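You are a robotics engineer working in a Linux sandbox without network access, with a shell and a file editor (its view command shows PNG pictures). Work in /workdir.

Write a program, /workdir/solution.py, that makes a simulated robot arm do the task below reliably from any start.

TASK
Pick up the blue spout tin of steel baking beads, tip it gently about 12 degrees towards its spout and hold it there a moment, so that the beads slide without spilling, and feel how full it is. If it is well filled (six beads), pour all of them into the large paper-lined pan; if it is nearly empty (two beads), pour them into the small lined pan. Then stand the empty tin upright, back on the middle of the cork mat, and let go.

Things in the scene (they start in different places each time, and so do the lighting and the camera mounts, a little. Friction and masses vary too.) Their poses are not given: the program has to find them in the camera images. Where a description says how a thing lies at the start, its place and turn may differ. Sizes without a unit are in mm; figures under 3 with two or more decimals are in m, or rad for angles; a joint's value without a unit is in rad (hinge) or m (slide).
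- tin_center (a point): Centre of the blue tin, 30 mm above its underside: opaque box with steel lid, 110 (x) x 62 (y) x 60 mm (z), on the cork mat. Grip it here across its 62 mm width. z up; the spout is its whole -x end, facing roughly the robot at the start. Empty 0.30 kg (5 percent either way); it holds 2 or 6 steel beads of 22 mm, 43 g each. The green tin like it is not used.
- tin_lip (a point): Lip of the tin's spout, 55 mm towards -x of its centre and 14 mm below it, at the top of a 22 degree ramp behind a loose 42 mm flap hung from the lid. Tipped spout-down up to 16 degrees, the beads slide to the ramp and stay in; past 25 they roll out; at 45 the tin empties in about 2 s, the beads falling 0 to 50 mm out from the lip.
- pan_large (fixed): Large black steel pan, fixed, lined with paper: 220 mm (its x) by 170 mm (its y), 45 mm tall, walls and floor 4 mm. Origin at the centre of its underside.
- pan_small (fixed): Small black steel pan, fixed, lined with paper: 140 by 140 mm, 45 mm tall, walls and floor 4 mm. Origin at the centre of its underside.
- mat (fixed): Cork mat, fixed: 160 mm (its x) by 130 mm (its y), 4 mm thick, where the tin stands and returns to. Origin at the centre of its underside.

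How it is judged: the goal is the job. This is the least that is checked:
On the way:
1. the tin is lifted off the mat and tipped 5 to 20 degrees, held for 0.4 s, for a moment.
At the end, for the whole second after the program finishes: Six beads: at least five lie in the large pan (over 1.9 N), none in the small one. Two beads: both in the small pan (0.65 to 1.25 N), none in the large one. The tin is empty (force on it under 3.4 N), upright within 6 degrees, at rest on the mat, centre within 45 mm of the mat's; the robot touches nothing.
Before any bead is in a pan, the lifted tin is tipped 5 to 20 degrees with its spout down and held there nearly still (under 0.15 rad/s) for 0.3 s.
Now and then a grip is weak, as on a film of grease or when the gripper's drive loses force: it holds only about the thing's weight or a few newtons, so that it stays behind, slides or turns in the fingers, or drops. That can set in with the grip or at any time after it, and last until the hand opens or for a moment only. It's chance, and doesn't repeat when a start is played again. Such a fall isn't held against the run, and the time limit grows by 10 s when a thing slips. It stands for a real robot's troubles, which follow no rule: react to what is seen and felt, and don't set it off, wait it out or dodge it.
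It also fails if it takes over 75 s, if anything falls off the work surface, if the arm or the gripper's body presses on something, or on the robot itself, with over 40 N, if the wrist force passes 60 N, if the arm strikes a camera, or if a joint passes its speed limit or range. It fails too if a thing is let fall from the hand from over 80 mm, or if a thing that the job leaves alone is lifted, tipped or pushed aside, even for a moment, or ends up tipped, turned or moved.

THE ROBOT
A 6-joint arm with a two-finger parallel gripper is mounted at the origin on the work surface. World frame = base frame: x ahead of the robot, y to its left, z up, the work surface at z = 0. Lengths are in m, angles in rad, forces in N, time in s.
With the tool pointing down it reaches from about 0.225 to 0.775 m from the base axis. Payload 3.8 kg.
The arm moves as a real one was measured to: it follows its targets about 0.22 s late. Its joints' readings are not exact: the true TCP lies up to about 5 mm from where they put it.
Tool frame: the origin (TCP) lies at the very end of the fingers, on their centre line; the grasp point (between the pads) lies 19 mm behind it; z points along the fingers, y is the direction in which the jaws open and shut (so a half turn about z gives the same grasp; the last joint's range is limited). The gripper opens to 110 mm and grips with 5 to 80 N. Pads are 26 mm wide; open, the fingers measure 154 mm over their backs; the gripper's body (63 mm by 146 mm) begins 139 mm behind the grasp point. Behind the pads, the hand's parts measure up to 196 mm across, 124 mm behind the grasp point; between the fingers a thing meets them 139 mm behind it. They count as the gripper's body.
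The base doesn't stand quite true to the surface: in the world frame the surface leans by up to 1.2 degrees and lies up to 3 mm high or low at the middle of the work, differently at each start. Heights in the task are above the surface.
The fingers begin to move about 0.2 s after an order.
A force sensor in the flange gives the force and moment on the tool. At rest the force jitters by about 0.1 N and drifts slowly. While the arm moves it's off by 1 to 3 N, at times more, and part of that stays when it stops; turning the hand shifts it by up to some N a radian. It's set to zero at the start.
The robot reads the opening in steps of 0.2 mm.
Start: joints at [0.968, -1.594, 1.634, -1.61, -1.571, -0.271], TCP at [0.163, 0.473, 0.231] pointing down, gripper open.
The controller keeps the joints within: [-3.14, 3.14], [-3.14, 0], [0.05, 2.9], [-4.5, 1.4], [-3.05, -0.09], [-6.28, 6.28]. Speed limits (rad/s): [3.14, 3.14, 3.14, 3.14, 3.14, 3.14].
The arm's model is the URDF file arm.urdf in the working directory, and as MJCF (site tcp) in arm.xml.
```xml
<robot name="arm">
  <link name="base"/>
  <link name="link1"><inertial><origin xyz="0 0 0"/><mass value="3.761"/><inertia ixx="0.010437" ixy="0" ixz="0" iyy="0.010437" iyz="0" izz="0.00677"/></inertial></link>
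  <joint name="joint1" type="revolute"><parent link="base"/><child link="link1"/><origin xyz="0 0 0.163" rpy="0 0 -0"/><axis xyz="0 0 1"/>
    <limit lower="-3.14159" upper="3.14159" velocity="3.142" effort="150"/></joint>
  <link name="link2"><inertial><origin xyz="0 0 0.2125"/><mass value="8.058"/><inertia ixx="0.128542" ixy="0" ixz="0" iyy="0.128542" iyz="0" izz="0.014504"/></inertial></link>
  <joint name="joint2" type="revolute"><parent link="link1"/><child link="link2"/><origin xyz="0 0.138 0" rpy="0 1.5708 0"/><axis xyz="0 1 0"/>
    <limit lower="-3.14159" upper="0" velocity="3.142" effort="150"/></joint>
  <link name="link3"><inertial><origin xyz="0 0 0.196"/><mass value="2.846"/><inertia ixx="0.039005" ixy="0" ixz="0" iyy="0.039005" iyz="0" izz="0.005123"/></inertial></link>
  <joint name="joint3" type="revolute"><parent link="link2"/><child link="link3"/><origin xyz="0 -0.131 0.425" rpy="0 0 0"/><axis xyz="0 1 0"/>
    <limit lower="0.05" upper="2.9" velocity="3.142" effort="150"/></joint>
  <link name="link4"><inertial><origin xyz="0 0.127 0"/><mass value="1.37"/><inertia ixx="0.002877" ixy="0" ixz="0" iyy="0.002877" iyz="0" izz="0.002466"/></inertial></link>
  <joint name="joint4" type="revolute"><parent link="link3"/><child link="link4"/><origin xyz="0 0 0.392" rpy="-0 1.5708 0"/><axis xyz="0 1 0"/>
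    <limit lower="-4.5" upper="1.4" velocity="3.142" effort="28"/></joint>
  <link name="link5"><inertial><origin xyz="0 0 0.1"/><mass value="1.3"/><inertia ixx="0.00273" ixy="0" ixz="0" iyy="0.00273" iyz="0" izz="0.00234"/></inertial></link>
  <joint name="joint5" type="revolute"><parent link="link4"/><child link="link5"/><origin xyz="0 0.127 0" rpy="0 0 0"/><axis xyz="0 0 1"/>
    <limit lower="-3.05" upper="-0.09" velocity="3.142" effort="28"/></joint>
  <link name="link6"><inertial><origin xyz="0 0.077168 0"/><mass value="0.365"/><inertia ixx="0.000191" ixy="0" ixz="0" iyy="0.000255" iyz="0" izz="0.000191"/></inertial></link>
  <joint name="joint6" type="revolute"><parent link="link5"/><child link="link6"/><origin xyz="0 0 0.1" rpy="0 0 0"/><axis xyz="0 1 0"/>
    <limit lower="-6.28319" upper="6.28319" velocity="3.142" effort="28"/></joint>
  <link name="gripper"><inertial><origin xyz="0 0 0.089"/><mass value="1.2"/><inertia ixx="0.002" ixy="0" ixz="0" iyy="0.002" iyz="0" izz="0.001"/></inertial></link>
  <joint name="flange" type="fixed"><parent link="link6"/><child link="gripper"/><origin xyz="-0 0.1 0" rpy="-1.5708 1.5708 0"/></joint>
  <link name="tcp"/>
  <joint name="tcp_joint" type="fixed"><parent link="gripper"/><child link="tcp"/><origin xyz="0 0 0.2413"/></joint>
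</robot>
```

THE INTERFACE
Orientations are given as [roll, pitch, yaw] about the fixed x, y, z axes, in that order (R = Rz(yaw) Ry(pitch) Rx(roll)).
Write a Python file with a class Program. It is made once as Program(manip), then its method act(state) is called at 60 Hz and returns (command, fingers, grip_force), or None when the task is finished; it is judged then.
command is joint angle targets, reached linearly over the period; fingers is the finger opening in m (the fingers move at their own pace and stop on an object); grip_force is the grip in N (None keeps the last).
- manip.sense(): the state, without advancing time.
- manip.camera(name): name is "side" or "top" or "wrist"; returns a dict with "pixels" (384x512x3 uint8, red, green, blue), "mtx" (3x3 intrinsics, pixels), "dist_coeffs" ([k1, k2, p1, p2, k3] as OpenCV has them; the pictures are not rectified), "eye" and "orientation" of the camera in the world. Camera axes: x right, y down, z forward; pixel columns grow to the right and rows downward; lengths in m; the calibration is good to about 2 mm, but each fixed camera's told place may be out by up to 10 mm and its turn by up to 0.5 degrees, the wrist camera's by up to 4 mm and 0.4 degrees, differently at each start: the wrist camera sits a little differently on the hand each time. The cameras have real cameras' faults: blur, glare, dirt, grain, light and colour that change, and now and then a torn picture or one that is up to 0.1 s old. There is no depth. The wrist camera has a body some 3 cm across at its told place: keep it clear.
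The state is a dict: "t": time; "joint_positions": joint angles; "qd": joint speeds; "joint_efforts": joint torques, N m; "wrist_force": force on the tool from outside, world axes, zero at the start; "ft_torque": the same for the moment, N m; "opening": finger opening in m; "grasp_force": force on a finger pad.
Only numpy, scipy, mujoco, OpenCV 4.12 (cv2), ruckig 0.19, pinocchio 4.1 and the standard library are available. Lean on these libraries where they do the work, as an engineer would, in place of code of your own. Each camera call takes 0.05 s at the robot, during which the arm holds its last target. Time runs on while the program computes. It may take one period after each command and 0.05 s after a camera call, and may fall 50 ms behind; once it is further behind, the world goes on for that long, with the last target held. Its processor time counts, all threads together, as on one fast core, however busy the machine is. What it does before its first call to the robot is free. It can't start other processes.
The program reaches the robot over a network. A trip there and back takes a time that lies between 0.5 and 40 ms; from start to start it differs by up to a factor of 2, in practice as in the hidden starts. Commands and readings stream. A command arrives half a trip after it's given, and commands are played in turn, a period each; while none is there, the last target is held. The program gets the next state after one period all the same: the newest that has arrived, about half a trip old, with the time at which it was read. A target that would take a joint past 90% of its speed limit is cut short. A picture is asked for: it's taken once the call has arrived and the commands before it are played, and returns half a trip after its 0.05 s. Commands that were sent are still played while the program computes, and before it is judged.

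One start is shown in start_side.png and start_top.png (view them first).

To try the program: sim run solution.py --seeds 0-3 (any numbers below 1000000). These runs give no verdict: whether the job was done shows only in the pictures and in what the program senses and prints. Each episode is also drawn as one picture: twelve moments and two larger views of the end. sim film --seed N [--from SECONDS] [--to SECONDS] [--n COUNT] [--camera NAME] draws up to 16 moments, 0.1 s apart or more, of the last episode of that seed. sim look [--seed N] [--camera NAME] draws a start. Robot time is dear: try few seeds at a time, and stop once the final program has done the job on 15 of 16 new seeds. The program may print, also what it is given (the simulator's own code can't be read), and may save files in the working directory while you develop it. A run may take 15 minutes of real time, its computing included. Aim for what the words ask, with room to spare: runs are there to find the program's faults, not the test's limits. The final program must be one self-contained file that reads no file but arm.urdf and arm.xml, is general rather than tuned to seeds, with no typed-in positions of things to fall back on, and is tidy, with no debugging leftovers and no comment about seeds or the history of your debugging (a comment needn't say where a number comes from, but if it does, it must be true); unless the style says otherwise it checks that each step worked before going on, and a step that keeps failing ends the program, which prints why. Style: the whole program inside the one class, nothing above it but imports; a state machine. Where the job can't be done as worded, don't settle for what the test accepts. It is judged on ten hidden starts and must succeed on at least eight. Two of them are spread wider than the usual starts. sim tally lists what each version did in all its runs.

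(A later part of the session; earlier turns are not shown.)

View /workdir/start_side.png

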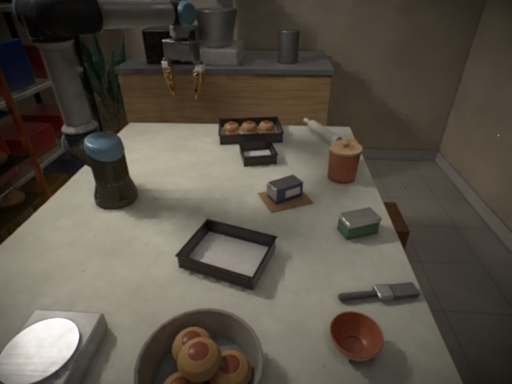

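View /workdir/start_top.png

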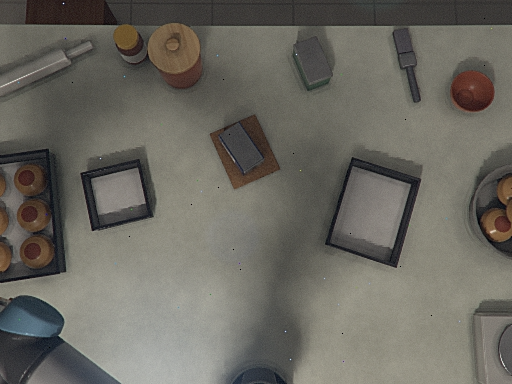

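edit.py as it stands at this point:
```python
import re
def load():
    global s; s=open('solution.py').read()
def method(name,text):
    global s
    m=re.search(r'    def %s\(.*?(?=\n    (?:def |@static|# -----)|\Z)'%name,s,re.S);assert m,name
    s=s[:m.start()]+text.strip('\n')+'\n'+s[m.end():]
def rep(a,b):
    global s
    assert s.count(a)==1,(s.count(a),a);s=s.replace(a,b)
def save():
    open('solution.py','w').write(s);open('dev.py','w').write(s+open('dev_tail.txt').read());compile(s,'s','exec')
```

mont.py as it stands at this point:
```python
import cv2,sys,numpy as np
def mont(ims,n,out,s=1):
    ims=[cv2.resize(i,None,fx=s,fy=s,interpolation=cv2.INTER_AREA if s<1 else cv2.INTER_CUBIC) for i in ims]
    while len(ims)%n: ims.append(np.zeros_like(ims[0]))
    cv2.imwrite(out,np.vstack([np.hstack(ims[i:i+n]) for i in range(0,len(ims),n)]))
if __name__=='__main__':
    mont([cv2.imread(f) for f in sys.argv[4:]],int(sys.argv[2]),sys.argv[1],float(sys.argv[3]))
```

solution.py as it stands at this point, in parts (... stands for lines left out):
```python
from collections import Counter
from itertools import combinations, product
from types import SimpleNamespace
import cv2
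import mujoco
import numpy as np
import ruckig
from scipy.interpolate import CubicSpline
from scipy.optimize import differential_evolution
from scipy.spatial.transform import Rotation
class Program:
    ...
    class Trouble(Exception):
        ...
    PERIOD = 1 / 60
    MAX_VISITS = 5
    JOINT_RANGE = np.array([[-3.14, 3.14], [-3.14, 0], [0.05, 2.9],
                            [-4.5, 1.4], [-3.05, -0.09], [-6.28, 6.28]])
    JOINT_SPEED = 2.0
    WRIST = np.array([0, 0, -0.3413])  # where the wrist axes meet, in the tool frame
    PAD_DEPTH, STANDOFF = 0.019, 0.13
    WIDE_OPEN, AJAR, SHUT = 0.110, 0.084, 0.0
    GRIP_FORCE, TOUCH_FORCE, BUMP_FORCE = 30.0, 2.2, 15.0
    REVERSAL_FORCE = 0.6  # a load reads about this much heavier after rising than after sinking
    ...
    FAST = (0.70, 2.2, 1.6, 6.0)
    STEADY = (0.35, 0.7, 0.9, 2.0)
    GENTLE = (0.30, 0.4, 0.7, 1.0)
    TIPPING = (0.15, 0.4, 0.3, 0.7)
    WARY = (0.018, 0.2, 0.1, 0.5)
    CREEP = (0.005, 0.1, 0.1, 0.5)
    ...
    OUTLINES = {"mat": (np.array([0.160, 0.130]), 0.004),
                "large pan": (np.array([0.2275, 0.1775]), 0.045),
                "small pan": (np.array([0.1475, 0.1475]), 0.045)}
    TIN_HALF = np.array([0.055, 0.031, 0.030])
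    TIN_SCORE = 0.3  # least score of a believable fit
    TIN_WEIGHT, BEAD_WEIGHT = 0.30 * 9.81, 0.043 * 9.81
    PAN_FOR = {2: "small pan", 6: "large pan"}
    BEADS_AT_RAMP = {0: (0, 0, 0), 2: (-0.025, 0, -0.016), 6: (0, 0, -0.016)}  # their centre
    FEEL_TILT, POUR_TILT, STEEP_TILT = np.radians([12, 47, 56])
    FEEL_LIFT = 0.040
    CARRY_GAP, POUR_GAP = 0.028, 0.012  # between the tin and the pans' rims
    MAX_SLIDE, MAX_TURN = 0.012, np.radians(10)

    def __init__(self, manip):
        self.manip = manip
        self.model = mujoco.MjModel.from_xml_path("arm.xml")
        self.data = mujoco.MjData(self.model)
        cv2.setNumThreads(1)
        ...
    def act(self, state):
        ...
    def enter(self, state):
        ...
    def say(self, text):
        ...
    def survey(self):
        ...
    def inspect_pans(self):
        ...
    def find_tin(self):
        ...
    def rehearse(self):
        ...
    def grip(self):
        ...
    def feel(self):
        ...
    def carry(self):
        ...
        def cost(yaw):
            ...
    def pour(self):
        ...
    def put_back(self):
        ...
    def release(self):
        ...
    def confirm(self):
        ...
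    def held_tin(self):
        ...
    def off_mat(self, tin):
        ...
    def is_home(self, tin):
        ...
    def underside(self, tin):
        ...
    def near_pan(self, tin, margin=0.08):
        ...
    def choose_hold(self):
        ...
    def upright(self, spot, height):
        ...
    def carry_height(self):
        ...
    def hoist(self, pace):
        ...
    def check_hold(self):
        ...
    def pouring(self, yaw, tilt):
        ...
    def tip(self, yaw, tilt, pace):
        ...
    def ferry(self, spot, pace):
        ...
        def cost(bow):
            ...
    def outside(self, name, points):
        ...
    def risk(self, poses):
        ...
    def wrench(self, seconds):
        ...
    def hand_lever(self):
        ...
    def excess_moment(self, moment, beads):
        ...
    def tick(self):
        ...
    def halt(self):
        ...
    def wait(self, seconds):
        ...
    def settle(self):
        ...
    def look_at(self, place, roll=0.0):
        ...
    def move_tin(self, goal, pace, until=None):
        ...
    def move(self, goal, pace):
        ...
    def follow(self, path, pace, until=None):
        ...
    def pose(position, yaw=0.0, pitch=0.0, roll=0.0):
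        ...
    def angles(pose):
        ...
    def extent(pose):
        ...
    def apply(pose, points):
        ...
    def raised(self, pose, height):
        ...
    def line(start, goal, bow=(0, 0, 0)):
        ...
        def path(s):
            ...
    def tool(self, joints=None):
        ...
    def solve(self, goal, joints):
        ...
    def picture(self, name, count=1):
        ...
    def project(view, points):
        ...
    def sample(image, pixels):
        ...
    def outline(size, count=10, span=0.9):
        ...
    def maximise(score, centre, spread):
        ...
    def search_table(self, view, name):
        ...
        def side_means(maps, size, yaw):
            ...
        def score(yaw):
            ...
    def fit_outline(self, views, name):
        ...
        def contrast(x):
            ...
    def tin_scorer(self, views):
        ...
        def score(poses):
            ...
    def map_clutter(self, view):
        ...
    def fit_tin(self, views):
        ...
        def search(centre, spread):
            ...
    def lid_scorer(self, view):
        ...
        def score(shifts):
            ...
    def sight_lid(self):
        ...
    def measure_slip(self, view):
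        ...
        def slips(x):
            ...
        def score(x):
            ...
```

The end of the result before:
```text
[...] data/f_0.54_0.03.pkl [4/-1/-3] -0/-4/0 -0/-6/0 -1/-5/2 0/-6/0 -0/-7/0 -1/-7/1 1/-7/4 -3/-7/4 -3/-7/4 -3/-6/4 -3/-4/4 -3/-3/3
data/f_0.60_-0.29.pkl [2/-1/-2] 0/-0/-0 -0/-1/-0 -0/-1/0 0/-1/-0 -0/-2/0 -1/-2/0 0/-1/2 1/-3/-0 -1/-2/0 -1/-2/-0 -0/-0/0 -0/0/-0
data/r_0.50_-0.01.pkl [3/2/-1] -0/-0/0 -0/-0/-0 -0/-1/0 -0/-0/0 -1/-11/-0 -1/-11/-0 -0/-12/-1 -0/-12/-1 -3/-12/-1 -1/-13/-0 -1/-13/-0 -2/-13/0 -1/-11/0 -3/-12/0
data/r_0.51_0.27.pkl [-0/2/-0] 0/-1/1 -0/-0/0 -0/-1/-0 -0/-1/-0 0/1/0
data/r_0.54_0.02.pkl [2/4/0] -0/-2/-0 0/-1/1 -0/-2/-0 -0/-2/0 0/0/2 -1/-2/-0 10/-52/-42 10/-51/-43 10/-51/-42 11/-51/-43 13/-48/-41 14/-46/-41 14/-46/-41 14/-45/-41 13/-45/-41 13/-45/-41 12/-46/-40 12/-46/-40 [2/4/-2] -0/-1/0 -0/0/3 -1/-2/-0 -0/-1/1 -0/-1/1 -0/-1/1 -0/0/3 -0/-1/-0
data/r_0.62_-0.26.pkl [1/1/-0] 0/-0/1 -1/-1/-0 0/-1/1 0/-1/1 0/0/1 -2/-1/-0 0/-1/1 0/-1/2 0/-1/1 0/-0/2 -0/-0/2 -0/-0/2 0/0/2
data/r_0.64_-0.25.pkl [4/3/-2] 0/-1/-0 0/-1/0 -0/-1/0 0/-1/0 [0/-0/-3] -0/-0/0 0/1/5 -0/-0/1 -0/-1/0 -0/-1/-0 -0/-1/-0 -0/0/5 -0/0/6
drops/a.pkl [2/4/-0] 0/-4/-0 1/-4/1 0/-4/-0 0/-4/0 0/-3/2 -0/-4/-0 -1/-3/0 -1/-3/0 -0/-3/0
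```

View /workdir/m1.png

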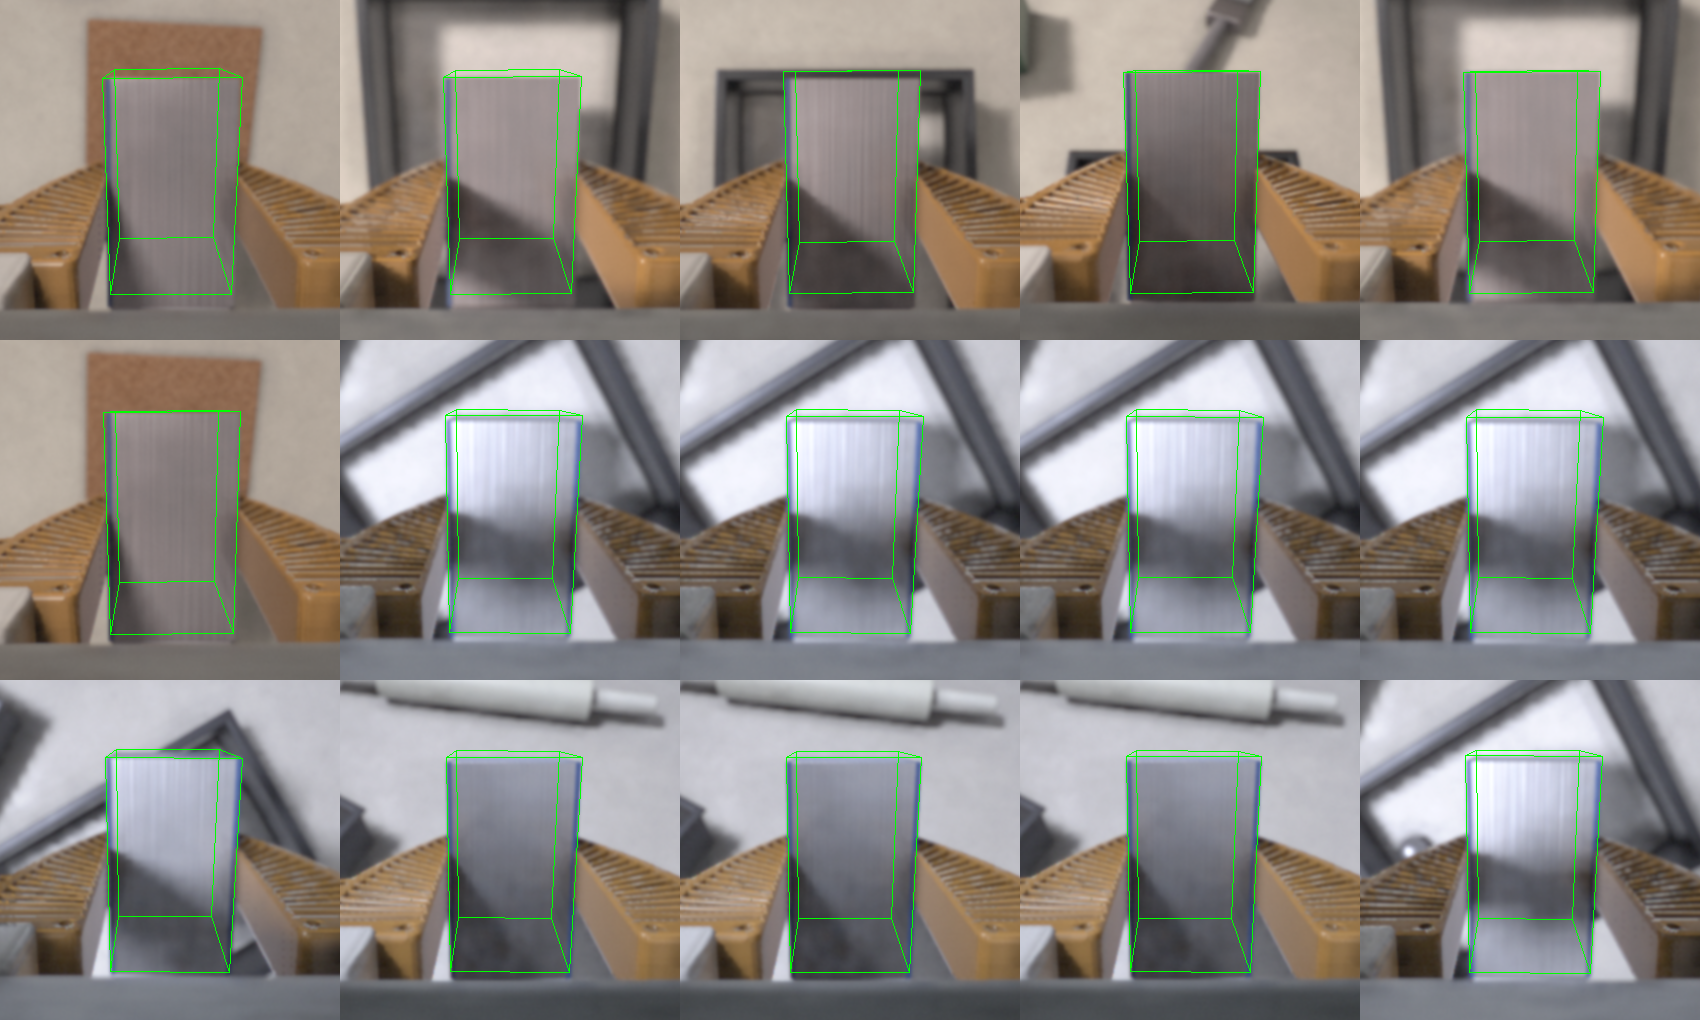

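```bash
cd /workdir; sed -i 's/MAX_SLIDE, MAX_TURN = 0.012, np.radians(10)/MAX_SLIDE, MAX_TURN = 0.014, np.radians(12)/' solution.py; awk 'length>105' solution.py; wc -l solution.py; sed -n 1,500p solution.py
```

```text
        return cv2.distanceTransform(1 - clutter, cv2.DIST_L2, 5) * float(view.pose[2, 3] / view.mtx[0, 0])
810 solution.py
from collections import Counter
from itertools import combinations, product
from types import SimpleNamespace

import cv2
import mujoco
import numpy as np
import ruckig
from scipy.interpolate import CubicSpline
from scipy.optimize import differential_evolution
from scipy.spatial.transform import Rotation


class Program:
    """Feels how full the blue tin is, pours it into the matching pan and stands it back.

    survey -> inspect_pans -> find_tin -> rehearse -> grip -> feel -> carry -> pour
    -> put_back -> release -> confirm -> done

    Each state is a generator that yields once a control period and returns the next state.
    A tin that has shifted in the fingers is put back and gripped anew; one that has dropped
    is looked for where it fell.
    """

    class Trouble(Exception):
        """A step went wrong. Arguments: the reason, and the state that deals with it."""

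    PERIOD = 1 / 60
    MAX_VISITS = 5
    JOINT_RANGE = np.array([[-3.14, 3.14], [-3.14, 0], [0.05, 2.9],
                            [-4.5, 1.4], [-3.05, -0.09], [-6.28, 6.28]])
    JOINT_SPEED = 2.0
    WRIST = np.array([0, 0, -0.3413])  # where the wrist axes meet, in the tool frame
    PAD_DEPTH, STANDOFF = 0.019, 0.13
    WIDE_OPEN, AJAR, SHUT = 0.110, 0.084, 0.0
    GRIP_FORCE, TOUCH_FORCE, BUMP_FORCE = 30.0, 2.2, 15.0
    REVERSAL_FORCE = 0.6  # a load reads about this much heavier after rising than after sinking

    # Paces: speed, acceleration, turning speed, turning acceleration.
    FAST = (0.70, 2.2, 1.6, 6.0)
    STEADY = (0.35, 0.7, 0.9, 2.0)
    GENTLE = (0.30, 0.4, 0.7, 1.0)
    TIPPING = (0.15, 0.4, 0.3, 0.7)
    WARY = (0.018, 0.2, 0.1, 0.5)
    CREEP = (0.005, 0.1, 0.1, 0.5)

    # Size and height of what is seen from above; a pan's rim stands out beyond its walls.
    OUTLINES = {"mat": (np.array([0.160, 0.130]), 0.004),
                "large pan": (np.array([0.2275, 0.1775]), 0.045),
                "small pan": (np.array([0.1475, 0.1475]), 0.045)}
    TIN_HALF = np.array([0.055, 0.031, 0.030])
    TIN_SCORE = 0.3  # least score of a believable fit
    TIN_WEIGHT, BEAD_WEIGHT = 0.30 * 9.81, 0.043 * 9.81
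    PAN_FOR = {2: "small pan", 6: "large pan"}
    BEADS_AT_RAMP = {0: (0, 0, 0), 2: (-0.025, 0, -0.016), 6: (0, 0, -0.016)}  # their centre
    FEEL_TILT, POUR_TILT, STEEP_TILT = np.radians([12, 47, 56])
    FEEL_LIFT = 0.040
    CARRY_GAP, POUR_GAP = 0.028, 0.012  # between the tin and the pans' rims
    MAX_SLIDE, MAX_TURN = 0.014, np.radians(12)

    def __init__(self, manip):
        self.manip = manip
        self.model = mujoco.MjModel.from_xml_path("arm.xml")
        self.data = mujoco.MjData(self.model)
        cv2.setNumThreads(1)
        self.sensed = manip.sense()
        self.command = np.array(self.sensed["joint_positions"])
        self.fingers = self.WIDE_OPEN
        self.usual_force = np.zeros(3)
        self.pushed = 0           # periods for which the force has been far from usual
        self.places = {}          # poses of the mat's top and of the pans' rims
        self.top_view = self.clearance = None
        self.tin = None           # where the tin was last seen or held
        self.hold = None          # the tool's pose in the tin's frame, while the tin is held
        self.first_hold = self.first_sight = None
        self.force_zero = self.moment_zero = self.hand_moment = None
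        self.beads = None
        self.poured = False
        self.visits = Counter()
        self.enter("survey")

    def act(self, state):
        self.sensed = state
        surprise = state["wrist_force"] - self.usual_force
        self.usual_force += 0.03 * surprise
        self.pushed = self.pushed + 1 if np.linalg.norm(surprise) > self.BUMP_FORCE else 0
        while self.state not in ("done", "failed"):
            try:
                next(self.steps)
                return self.command, self.fingers, self.GRIP_FORCE
            except StopIteration as end:
                self.enter(end.value)
            except self.Trouble as trouble:
                reason, remedy = trouble.args
                self.say(f"giving up: {reason}" if remedy == "failed" else reason)
                self.enter(remedy)
        return None

    def enter(self, state):
        self.state = state
        self.visits[state] += 1
        if self.visits[state] > self.MAX_VISITS:
            self.say("giving up: too many tries")
            self.state = "failed"
        if self.state not in ("done", "failed"):
            self.steps = getattr(self, state)()

    def say(self, text):
        print(f"{self.sensed['t']:5.1f} s {self.state}: {text}")

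    # ------------------------------------------------------------------ states

    def survey(self):
        """Find the mat, the pans and the clutter with the top camera."""
        yield
        self.top_view = self.picture("top", 3)
        self.places = {}
        for name in ("large pan", "small pan", "mat"):
            self.places[name], score = self.search_table(self.top_view, name)
            if score < 0.45:
                raise self.Trouble(f"the {name} is not to be seen", "survey")
        self.clearance = self.map_clutter(self.top_view)
        return "inspect_pans"

    def inspect_pans(self):
        """Measure both pans with the wrist camera while the hand is still empty."""
        hand = self.tool()[:3, 3]
        for name in sorted(self.PAN_FOR.values(),
                           key=lambda name: np.linalg.norm(self.places[name][:3, 3] - hand)):
            views = []
            for roll in (0.0, 0.3, -0.3):  # glare that hides the rim goes with the viewpoint
                views.append((yield from self.look_at(self.places[name], roll)))
                place, seen = self.fit_outline(views, name)
                if seen > 0.75 and abs(place - self.places[name])[2, 3] < 0.012:
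                    break
            if seen < 0.4:
                raise self.Trouble(f"the {name}'s rim cannot be made out", "failed")
            self.places[name] = place
        return "find_tin"

    def find_tin(self):
        """Look at the tin from three sides; the job is done if it stands empty on the mat."""
        target = self.places["mat"] if self.tin is None else self.tin
        side = 0.4 if self.tool()[1, 3] < target[1, 3] else -0.4
        views = []
        for roll in (side, 0.0, -side):
            views.append((yield from self.look_at(target, roll)))
        if self.tin is None:
            place, seen = self.fit_outline(views, "mat")
            if seen < 0.4:
                raise self.Trouble("the mat's edge is unclear", "find_tin")
            self.places["mat"] = place
        tin, score = self.fit_tin(views)
        if score < self.TIN_SCORE:
            raise self.Trouble("the tin is not to be seen", "find_tin")
        if tin[2, 2] < np.cos(1.15):
            raise self.Trouble("the tin has fallen over and cannot be gripped upright", "failed")
        self.tin = tin
        if self.poured and self.is_home(tin):
            self.say("the tin stands on the middle of the mat")
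            return "done"
        return "rehearse" if self.hand_moment is None else "grip"

    def rehearse(self):
        """Tip the empty hand above the tin, to learn the moment that the hand itself makes."""
        hold = self.choose_hold()
        readings = []
        for tilt in (2 * self.FEEL_TILT, 0.0):
            above = self.raised(self.tin, self.STANDOFF) @ self.pose((0, 0, 0), 0, -tilt)
            yield from self.move(above @ hold, self.FAST)
            yield from self.settle()
            _, moment = yield from self.wrench(0.3)
            readings.append((moment, self.hand_lever()))
        change, lever = np.subtract(*readings)
        self.hand_moment = change @ lever / (lever @ lever)
        return "grip"

    def grip(self):
        """Take the tin across its width."""
        hold = self.choose_hold()
        grasp = self.tin @ hold
        self.fingers = self.AJAR
        yield from self.move(grasp @ self.pose((0, 0, -self.STANDOFF)), self.FAST)
        if self.off_mat(self.tin) > 0.05 and self.near_pan(self.tin):
            yield from self.move(grasp @ self.pose((0, 0, -0.045)), self.STEADY)
            yield from self.move(grasp, self.WARY)
        yield from self.move(grasp, self.STEADY)
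        yield from self.settle()
        self.force_zero, moment = yield from self.wrench(0.3)
        self.moment_zero = moment - self.hand_moment * self.hand_lever()
        self.fingers = self.SHUT
        yield from self.wait(0.55)
        if abs(self.sensed["opening"] - 2 * self.TIN_HALF[1]) > 0.006:
            raise self.Trouble("the fingers did not close on the tin's sides", "release")
        self.hold = self.first_hold = hold
        self.first_sight = self.sight_lid()
        if self.poured or (self.beads is None and self.off_mat(self.tin) > 0.05):
            return "put_back"
        return "feel" if self.beads is None else "carry"

    def feel(self):
        """Lift the tin, tip it a little, and count the beads by its weight and its moment."""
        lifted = self.raised(self.held_tin(), self.FEEL_LIFT)
        yield from self.move_tin(lifted, self.TIPPING)
        yield from self.check_hold()
        force, _ = yield from self.wrench(0.25)
        tipped = self.pose(lifted[:3, 3], self.angles(lifted)[0], -self.FEEL_TILT)
        yield from self.move_tin(tipped, self.TIPPING)
        yield from self.settle()
        yield from self.wait(0.4)
        _, moment = yield from self.wrench(0.6)
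        yield from self.check_hold()
        if abs(self.angles(self.held_tin())[1] + self.FEEL_TILT) > np.radians(4):
            raise self.Trouble("the tin did not follow the hand's tilt", "put_back")
        tipped_excess = np.array([self.excess_moment(moment, n) for n in (2, 6)])
        yield from self.hoist(self.GENTLE)
        _, moment = yield from self.wrench(0.3)
        level_excess = np.array([self.excess_moment(moment, n) for n in (2, 6)])
        weight = self.force_zero[2] - force[2] - self.REVERSAL_FORCE
        counts = [(weight - self.TIN_WEIGHT) / self.BEAD_WEIGHT]
        for over_two, over_six in (tipped_excess, tipped_excess - level_excess):
            counts.append(2 + 4 * over_two / (over_two - over_six))
        count = np.mean(counts)
        self.say("feels like {:.1f} beads ({:.1f} by weight, {:.1f} by the moment, {:.1f} by its change)"
                 .format(count, *counts))
        if not 0.6 < abs(count - 4) < 5:
            raise self.Trouble("that is neither two nor six", "put_back")
        self.beads = 6 if count > 4 else 2
        return "carry"

    def carry(self):
        """Bring the tin, level, over the pan, facing the way in which it is best poured."""
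        pan = self.places[self.PAN_FOR[self.beads]]
        bearing, pan_yaw = np.arctan2(pan[1, 3], pan[0, 3]), self.angles(pan)[0]

        def cost(yaw):
            poses = [self.pouring(yaw, tilt) for tilt in np.linspace(0, self.STEEP_TILT, 4)]
            return self.risk(poses) + 0.1 * abs(yaw - bearing) + 0.1 * abs(np.sin(2 * (yaw - pan_yaw)))

        yaws = pan_yaw + np.radians(np.arange(-180, 181, 15))
        yaw = min(yaws[abs(yaws - bearing) < 1.7], key=cost)
        yield from self.ferry(self.pouring(yaw, 0.0), self.GENTLE)
        return "pour"

    def pour(self):
        """Tip the tin over the pan until it feels empty."""
        yaw = self.angles(self.held_tin())[0]
        _, moment = yield from self.wrench(0.25)
        drift = self.excess_moment(moment, self.beads)
        yield from self.tip(yaw, self.FEEL_TILT, self.TIPPING)
        yield from self.check_hold()
        for tilt in (self.POUR_TILT, self.STEEP_TILT):
            yield from self.tip(yaw, tilt, self.TIPPING)
            for _ in range(3):
                yield from self.check_hold()
                _, moment = yield from self.wrench(0.5)
            over_none, over_two = (self.excess_moment(moment, n) - drift for n in (0, 2))
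            left = 2 * over_none / (over_none - over_two)
            if left < 0.6:
                break
        self.say(f"poured into the {self.PAN_FOR[self.beads]}; feels like {left:.1f} beads left")
        self.poured = left < 1.5
        yield from self.tip(yaw, 0.0, self.STEADY)
        if not self.poured:
            raise self.Trouble("the tin is not empty", "pour")
        return "put_back"

    def put_back(self):
        """Bring the tin to the middle of the mat and lower it until it is felt to stand."""
        mat, spot = self.places["mat"], self.held_tin()
        if self.poured or self.off_mat(spot) > 0.05:
            spot = mat
            yield from self.ferry(spot, self.STEADY if self.poured else self.GENTLE)
        elif self.underside(spot) < mat[2, 3] + 0.010:
            return "release"  # it has slid back onto the mat by itself
        yield from self.move_tin(self.upright(spot, mat[2, 3] + 0.010), self.GENTLE)
        yield from self.settle()
        force, _ = yield from self.wrench(0.1)
        touched = yield from self.move_tin(
            self.upright(spot, mat[2, 3] - 0.012), self.CREEP,
            until=lambda: self.sensed["wrist_force"][2] - force[2] > self.TOUCH_FORCE)
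        if not touched:
            raise self.Trouble("the mat was not felt", "release")
        return "release"

    def release(self):
        """Open the hand and draw it back."""
        if self.hold is not None:
            self.tin = self.tool(self.sensed["joint_positions"]) @ np.linalg.inv(self.hold)
            self.hold = None
        self.fingers = self.AJAR
        yield from self.wait(0.45)
        self.halt()
        yield from self.move(self.tool() @ self.pose((0, 0, -self.STANDOFF)), self.FAST)
        return "confirm" if self.poured and self.is_home(self.tin) else "find_tin"

    def confirm(self):
        """Check that the tin stayed where it was put."""
        view = yield from self.look_at(self.tin)
        tin, score = self.fit_tin([view])
        if score < self.TIN_SCORE or not self.is_home(tin):
            raise self.Trouble("the tin does not seem to stand where it was put", "find_tin")
        self.say(f"the tin stands {1000 * self.off_mat(tin):.0f} mm from the middle of the mat")
        return "done"

    # ------------------------------------------------------------------ handling the tin

    def held_tin(self):
        return self.tool() @ np.linalg.inv(self.hold)

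    def off_mat(self, tin):
        return np.linalg.norm((tin - self.places["mat"])[:2, 3])

    def is_home(self, tin):
        return self.off_mat(tin) < 0.02 and tin[2, 2] > np.cos(0.1)

    def underside(self, tin):
        """Height of the tin's lowest corner."""
        return tin[2, 3] - abs(tin[2, :3]) @ self.TIN_HALF

    def near_pan(self, tin, margin=0.08):
        return any(self.outside(name, tin[:3, 3]) < margin for name in self.PAN_FOR.values())

    def choose_hold(self):
        """The tool's pose in the tin's frame: as central as the pans' walls and the table allow."""
        across = self.AJAR / 2 + np.linspace(0, 0.022, 4)
        fingers = np.array(list(product((-0.013, 0, 0.013), np.r_[across, -across], (0, -0.02, -0.04))))
        for up, along in sorted(product((0, 0.012, 0.024, 0.036), (0, 0.015, -0.015, 0.03, -0.03)),
                                key=np.linalg.norm):
            hold = self.pose((along, 0, up - self.PAD_DEPTH), 0, np.pi)
            points = self.apply(self.tin @ hold, fingers)
            blocked = points[:, 2] < self.places["mat"][2, 3] + 0.005
            for name in self.PAN_FOR.values():
                at_wall = abs(self.outside(name, points) + 0.004) < 0.008
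                blocked |= at_wall & (points[:, 2] < self.places[name][2, 3] + 0.003)
            if not blocked.any():
                return hold
        return self.pose((0, 0, self.TIN_HALF[2] - 0.010), 0, np.pi)

    def upright(self, spot, height):
        """The tin over a spot, its lowest edge at `height`, as level as a modest hand tilt makes it."""
        turned = self.angles(self.pose((0, 0, 0), 0, np.pi) @ np.linalg.inv(self.hold))[1]
        pitch = turned - np.clip(turned, -0.45, 0.45)
        centre = height + self.TIN_HALF @ (abs(np.sin(pitch)), 0, np.cos(pitch))
        return self.pose((*spot[:2, 3], centre), self.angles(spot)[0], pitch)

    def carry_height(self):
        return max(self.places[name][2, 3] for name in self.PAN_FOR.values()) + self.CARRY_GAP

    def hoist(self, pace):
        """Raise the tin above the pans' rims and level it."""
        tin, height = self.held_tin(), self.carry_height()
        if tin[2, 2] < np.cos(0.3):
            yield from self.move_tin(self.raised(tin, height - self.underside(tin)), pace)
        yield from self.move_tin(self.upright(tin, height), pace)
        yield from self.check_hold()

    def check_hold(self):
        """See how the tin sits in the fingers: allow for a small slip, regrip after a large one."""
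        yield from self.settle()
        for count in (1, 3):  # a second look rules out a faulty picture
            slip = self.measure_slip(self.picture("wrist", count))
            slide, turn = self.extent(self.hold @ np.linalg.inv(self.first_hold) @ slip)
            if slide < 0.005 and turn < np.radians(5):
                return
        self.hold = np.linalg.inv(slip) @ self.first_hold
        slide, turn = self.extent(slip)
        self.say(f"the tin has slid {1000 * slide:.0f} mm and turned {np.degrees(turn):.0f} degrees")
        if self.state != "put_back" and (slide > self.MAX_SLIDE or turn > self.MAX_TURN):
            raise self.Trouble("it needs a new grip", "put_back")

    def pouring(self, yaw, tilt):
        """The tin's pose over its pan: the further it tips, the closer its lip is to the middle."""
        progress = np.sin(np.pi / 2 * np.clip(tilt / 0.45, 0, 1))
        gap = self.CARRY_GAP + progress * (self.POUR_GAP - self.CARRY_GAP)
        height = gap + self.TIN_HALF @ (abs(np.sin(tilt)), 0, np.cos(tilt))
        rim = self.places[self.PAN_FOR[self.beads]][:3, 3]
        return self.pose(rim, yaw) @ self.pose((progress * self.TIN_HALF[0], 0, height), 0, -tilt)

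    def tip(self, yaw, tilt, pace):
        """Tip the tin over its pan from its present tilt to another."""
        tin = self.held_tin()
        start = -self.angles(tin)[1]
        offset = self.line(np.linalg.inv(self.pouring(yaw, start)) @ tin, np.eye(4))
        yield from self.follow(
            lambda s: self.pouring(yaw, start + s * (tilt - start)) @ offset(s) @ self.hold, pace)

    def ferry(self, spot, pace):
        """Take the tin over a spot, on a path bowed towards the robot round what is in the way."""
        yield from self.hoist(pace)
        start, goal = (self.upright(pose, self.carry_height()) for pose in (self.held_tin(), spot))
        inward = -(start + goal)[:3, 3] * (1, 1, 0)
        inward /= np.linalg.norm(inward)

        def cost(bow):
            poses = list(map(self.line(start, goal, bow * inward), np.linspace(0, 1, 15)))
            over_pans = sum(np.linalg.norm((b - a)[:3, 3])
                            for a, b in zip(poses, poses[1:]) if self.near_pan(b, 0.04))
            return self.risk(poses) + over_pans + 0.4 * bow

        path = self.line(start, goal, min(np.linspace(0, 0.25, 6), key=cost) * inward)
        yield from self.move_tin(start, pace)
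        yield from self.follow(lambda s: path(s) @ self.hold, pace)
        yield from self.check_hold()

    def outside(self, name, points):
        """How far points lie outside the outline of the mat or a pan (negative inside)."""
        local = self.apply(np.linalg.inv(self.places[name]), points)
        return (abs(local[..., :2]) - self.OUTLINES[name][0] / 2).max(-1)

    def risk(self, poses):
        """A penalty for tin poses that come near clutter or fold or stretch the arm too far."""
        body = [self.TIN_HALF * corner for corner in product((-1, 0, 1), (-1, 0, 1), (-1, 1))]
        body += list(product((-0.015, 0.015), (-0.055, 0.055), (0.0, 0.04)))  # the fingers' backs
        pixels = self.project(self.top_view, self.apply(np.array(poses), np.array(body)))
        crowding = np.clip(1 - self.sample(self.clearance, pixels) / 0.04, 0, 1) ** 2
        joints, strain = self.command, 0.0
        for pose in poses:
            joints = self.solve(pose @ self.hold, joints)
            if joints is None:
                return np.inf
            strain = max(strain, joints[2] - 2.5, 0.5 - joints[2], abs(joints[4] + np.pi / 2) - 1.0)
        return 2 * crowding.max() + 5 * crowding.mean() + 30 * strain ** 2

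    # ------------------------------------------------------------------ feeling

    def wrench(self, seconds):
        """Mean force and moment on the tool over a wait."""
        readings = []
        for _ in self.wait(seconds):
            yield
            readings.append((self.sensed["wrist_force"], self.sensed["ft_torque"]))
        return np.mean(readings, axis=0)

    def hand_lever(self):
        """Moment of a unit weight at unit distance along the tool's axis."""
        return np.cross(self.tool()[:3, 2], (0, 0, -1))

    def excess_moment(self, moment, beads):
        """A measured moment about the tipping axis, less that of the hand and a tin of `beads`."""
        tin, wrist = self.held_tin(), self.apply(self.tool(), self.WRIST)
        levers = self.apply(tin, np.array([(0, 0, 0), self.BEADS_AT_RAMP[beads]])) - wrist
        load = np.cross((self.TIN_WEIGHT, beads * self.BEAD_WEIGHT) @ levers, (0, 0, -1))
        return (moment - self.moment_zero - self.hand_moment * self.hand_lever() - load) @ tin[:3, 1]

    # ------------------------------------------------------------------ moving

    def tick(self):
        """Let one period pass, and notice if the tin has left the fingers."""
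        yield
        if self.hold is not None and self.sensed["opening"] < 2 * self.TIN_HALF[1] - 0.008:
            self.halt()
            raise self.Trouble("the tin has dropped", "release")

    def halt(self):
        """Stop where the arm really is, and take the force felt there as usual."""
        self.command = np.array(self.sensed["joint_positions"])
        self.usual_force, self.pushed = np.array(self.sensed["wrist_force"]), 0

    def wait(self, seconds):
        for _ in range(round(seconds / self.PERIOD)):
            yield from self.tick()

    def settle(self):
        """Wait until the arm has caught up with its targets."""
        for _ in self.wait(1.0):
            if abs(self.sensed["joint_positions"] - self.command).max() < 0.001:
                return
            yield

    def look_at(self, place, roll=0.0):
        """A wrist picture of a place on the table, from above or rolled to one side."""
        x, y = place[:2, 3]
        lean = np.clip(2.5 * (np.hypot(x, y) - 0.68), 0, 0.4)  # keeps far places within reach
        self.fingers = self.WIDE_OPEN
        yield from self.move(self.pose((x, y, 0), np.arctan2(y, x), -lean, roll)
                             @ self.pose((-0.025, 0, 0.22), 0, np.pi), self.FAST)
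        yield from self.settle()
        return self.picture("wrist", 1 if self.visits[self.state] == 1 else 3)

    def move_tin(self, goal, pace, until=None):
        path = self.line(self.held_tin(), goal)
        return self.follow(lambda s: path(s) @ self.hold, pace, until)

    def move(self, goal, pace):
        return self.follow(self.line(self.tool(), goal), pace)

    def follow(self, path, pace, until=None):
        """Take the tool along a path. Returns True if `until` stopped it on the way."""
        knots = np.linspace(0, 1, 25)
        poses, joints = [path(s) for s in knots], [self.command]
        for pose in poses[1:]:
            joints.append(self.solve(pose, joints[-1]))
            if joints[-1] is None:
                raise self.Trouble("the move is out of reach", "failed")
        strides = [self.extent(np.linalg.inv(a) @ b) for a, b in zip(poses, poses[1:])]
        length, turn = np.max(strides, axis=0) / knots[1] + 1e-6
        swing = abs(np.diff(joints, axis=0)).max() / knots[1]
        if swing < 1e-3:
            return False
```

```bash
cd /workdir; cat > e7.py <<'E'
from edit import *
load()
rep('''        yield from self.wait(0.55)
''','''        for _ in self.wait(1.5):
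            if self.sensed["opening"] < 2 * self.TIN_HALF[1] + 0.003:
                break
            yield
        yield from self.wait(0.2)
''')
rep('30.0, 2.2, 15.0','25.0, 2.2, 15.0')
rep('''        return cv2.distanceTransform(1 - clutter, cv2.DIST_L2, 5) * float(view.pose[2, 3] / view.mtx[0, 0])''','''        pixel_size = float(view.pose[2, 3] / view.mtx[0, 0])
        return pixel_size * cv2.distanceTransform(1 - clutter, cv2.DIST_L2, 5)''')
rep('''        self.first_hold = self.first_sight = None
''','''        self.first_hold = self.first_sight = None  # the hold, and how it looked, at gripping
''')
save()
E
python3 e7.py; sim run solution.py --seeds 1000-1003
cat > ends.py <<'E'
import cv2,glob,sys,os
from mont import mont
ims=[]
for s in sys.argv[1:]:
    im=cv2.imread(max(glob.glob(f'pics/film_*_{s}.png'),key=os.path.getmtime))[675:].copy();cv2.putText(im,s,(20,60),0,1,(0,255,255),2);ims.append(im)
mont(ims,2,'m1.png',1)
E
python3 ends.py 1000 1001 1002 1003
```

View /workdir/m1.png

```text
seed 1000: ran (43.75 s, 0.57 s of it while the program computed)
  peaks (forces smoothed over 0.04 s; joint_speed as a share of its limit): {'wrist_N': 6.32, 'joint_speed': 0.53}
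  printed:
     19.6 s feel: feels like 1.6 beads (2.1 by weight, 1.6 by the moment, 1.2 by its change)
     31.3 s pour: poured into the small pan; feels like -0.6 beads left
     42.3 s confirm: the tin stands 1 mm from the middle of the mat
seed 1001: ran (42.68 s, 0.56 s of it while the program computed)
  peaks (forces smoothed over 0.04 s; joint_speed as a share of its limit): {'wrist_N': 8.58, 'joint_speed': 0.61}
  printed:
     20.8 s feel: feels like 5.7 beads (4.1 by weight, 6.9 by the moment, 6.1 by its change)
     30.6 s pour: poured into the large pan; feels like -0.4 beads left
     41.2 s confirm: the tin stands 1 mm from the middle of the mat
seed 1002: ran (48.77 s, 0.6 s of it while the program computed)
  peaks (forces smoothed over 0.04 s; joint_speed as a share of its limit): {'wrist_N': 7.22, 'joint_speed': 0.56}
  printed:
     21.2 s feel: feels like 2.1 beads (3.0 by weight, 1.5 by the moment, 1.9 by its change)
     34.1 s pour: poured into the small pan; feels like -0.1 beads left
     47.3 s confirm: the tin stands 3 mm from the middle of the mat
seed 1003: ran (43.79 s, 0.51 s of it while the program computed)
  peaks (forces smoothed over 0.04 s; joint_speed as a share of its limit): {'wrist_N': 10.11, 'joint_speed': 0.47}
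  printed:
     20.6 s feel: feels like 2.0 beads (2.5 by weight, 1.5 by the moment, 2.1 by its change)
     31.1 s pour: poured into the small pan; feels like 0.1 beads left
     42.3 s confirm: the tin stands 1 mm from the middle of the mat
seed 1000 drawn, picture: /workdir/pics/film_37_1000.png
seed 1001 drawn, picture: /workdir/pics/film_37_1001.png
seed 1002 drawn, picture: /workdir/pics/film_37_1002.png
seed 1003 drawn, picture: /workdir/pics/film_37_1003.png
4 run
```

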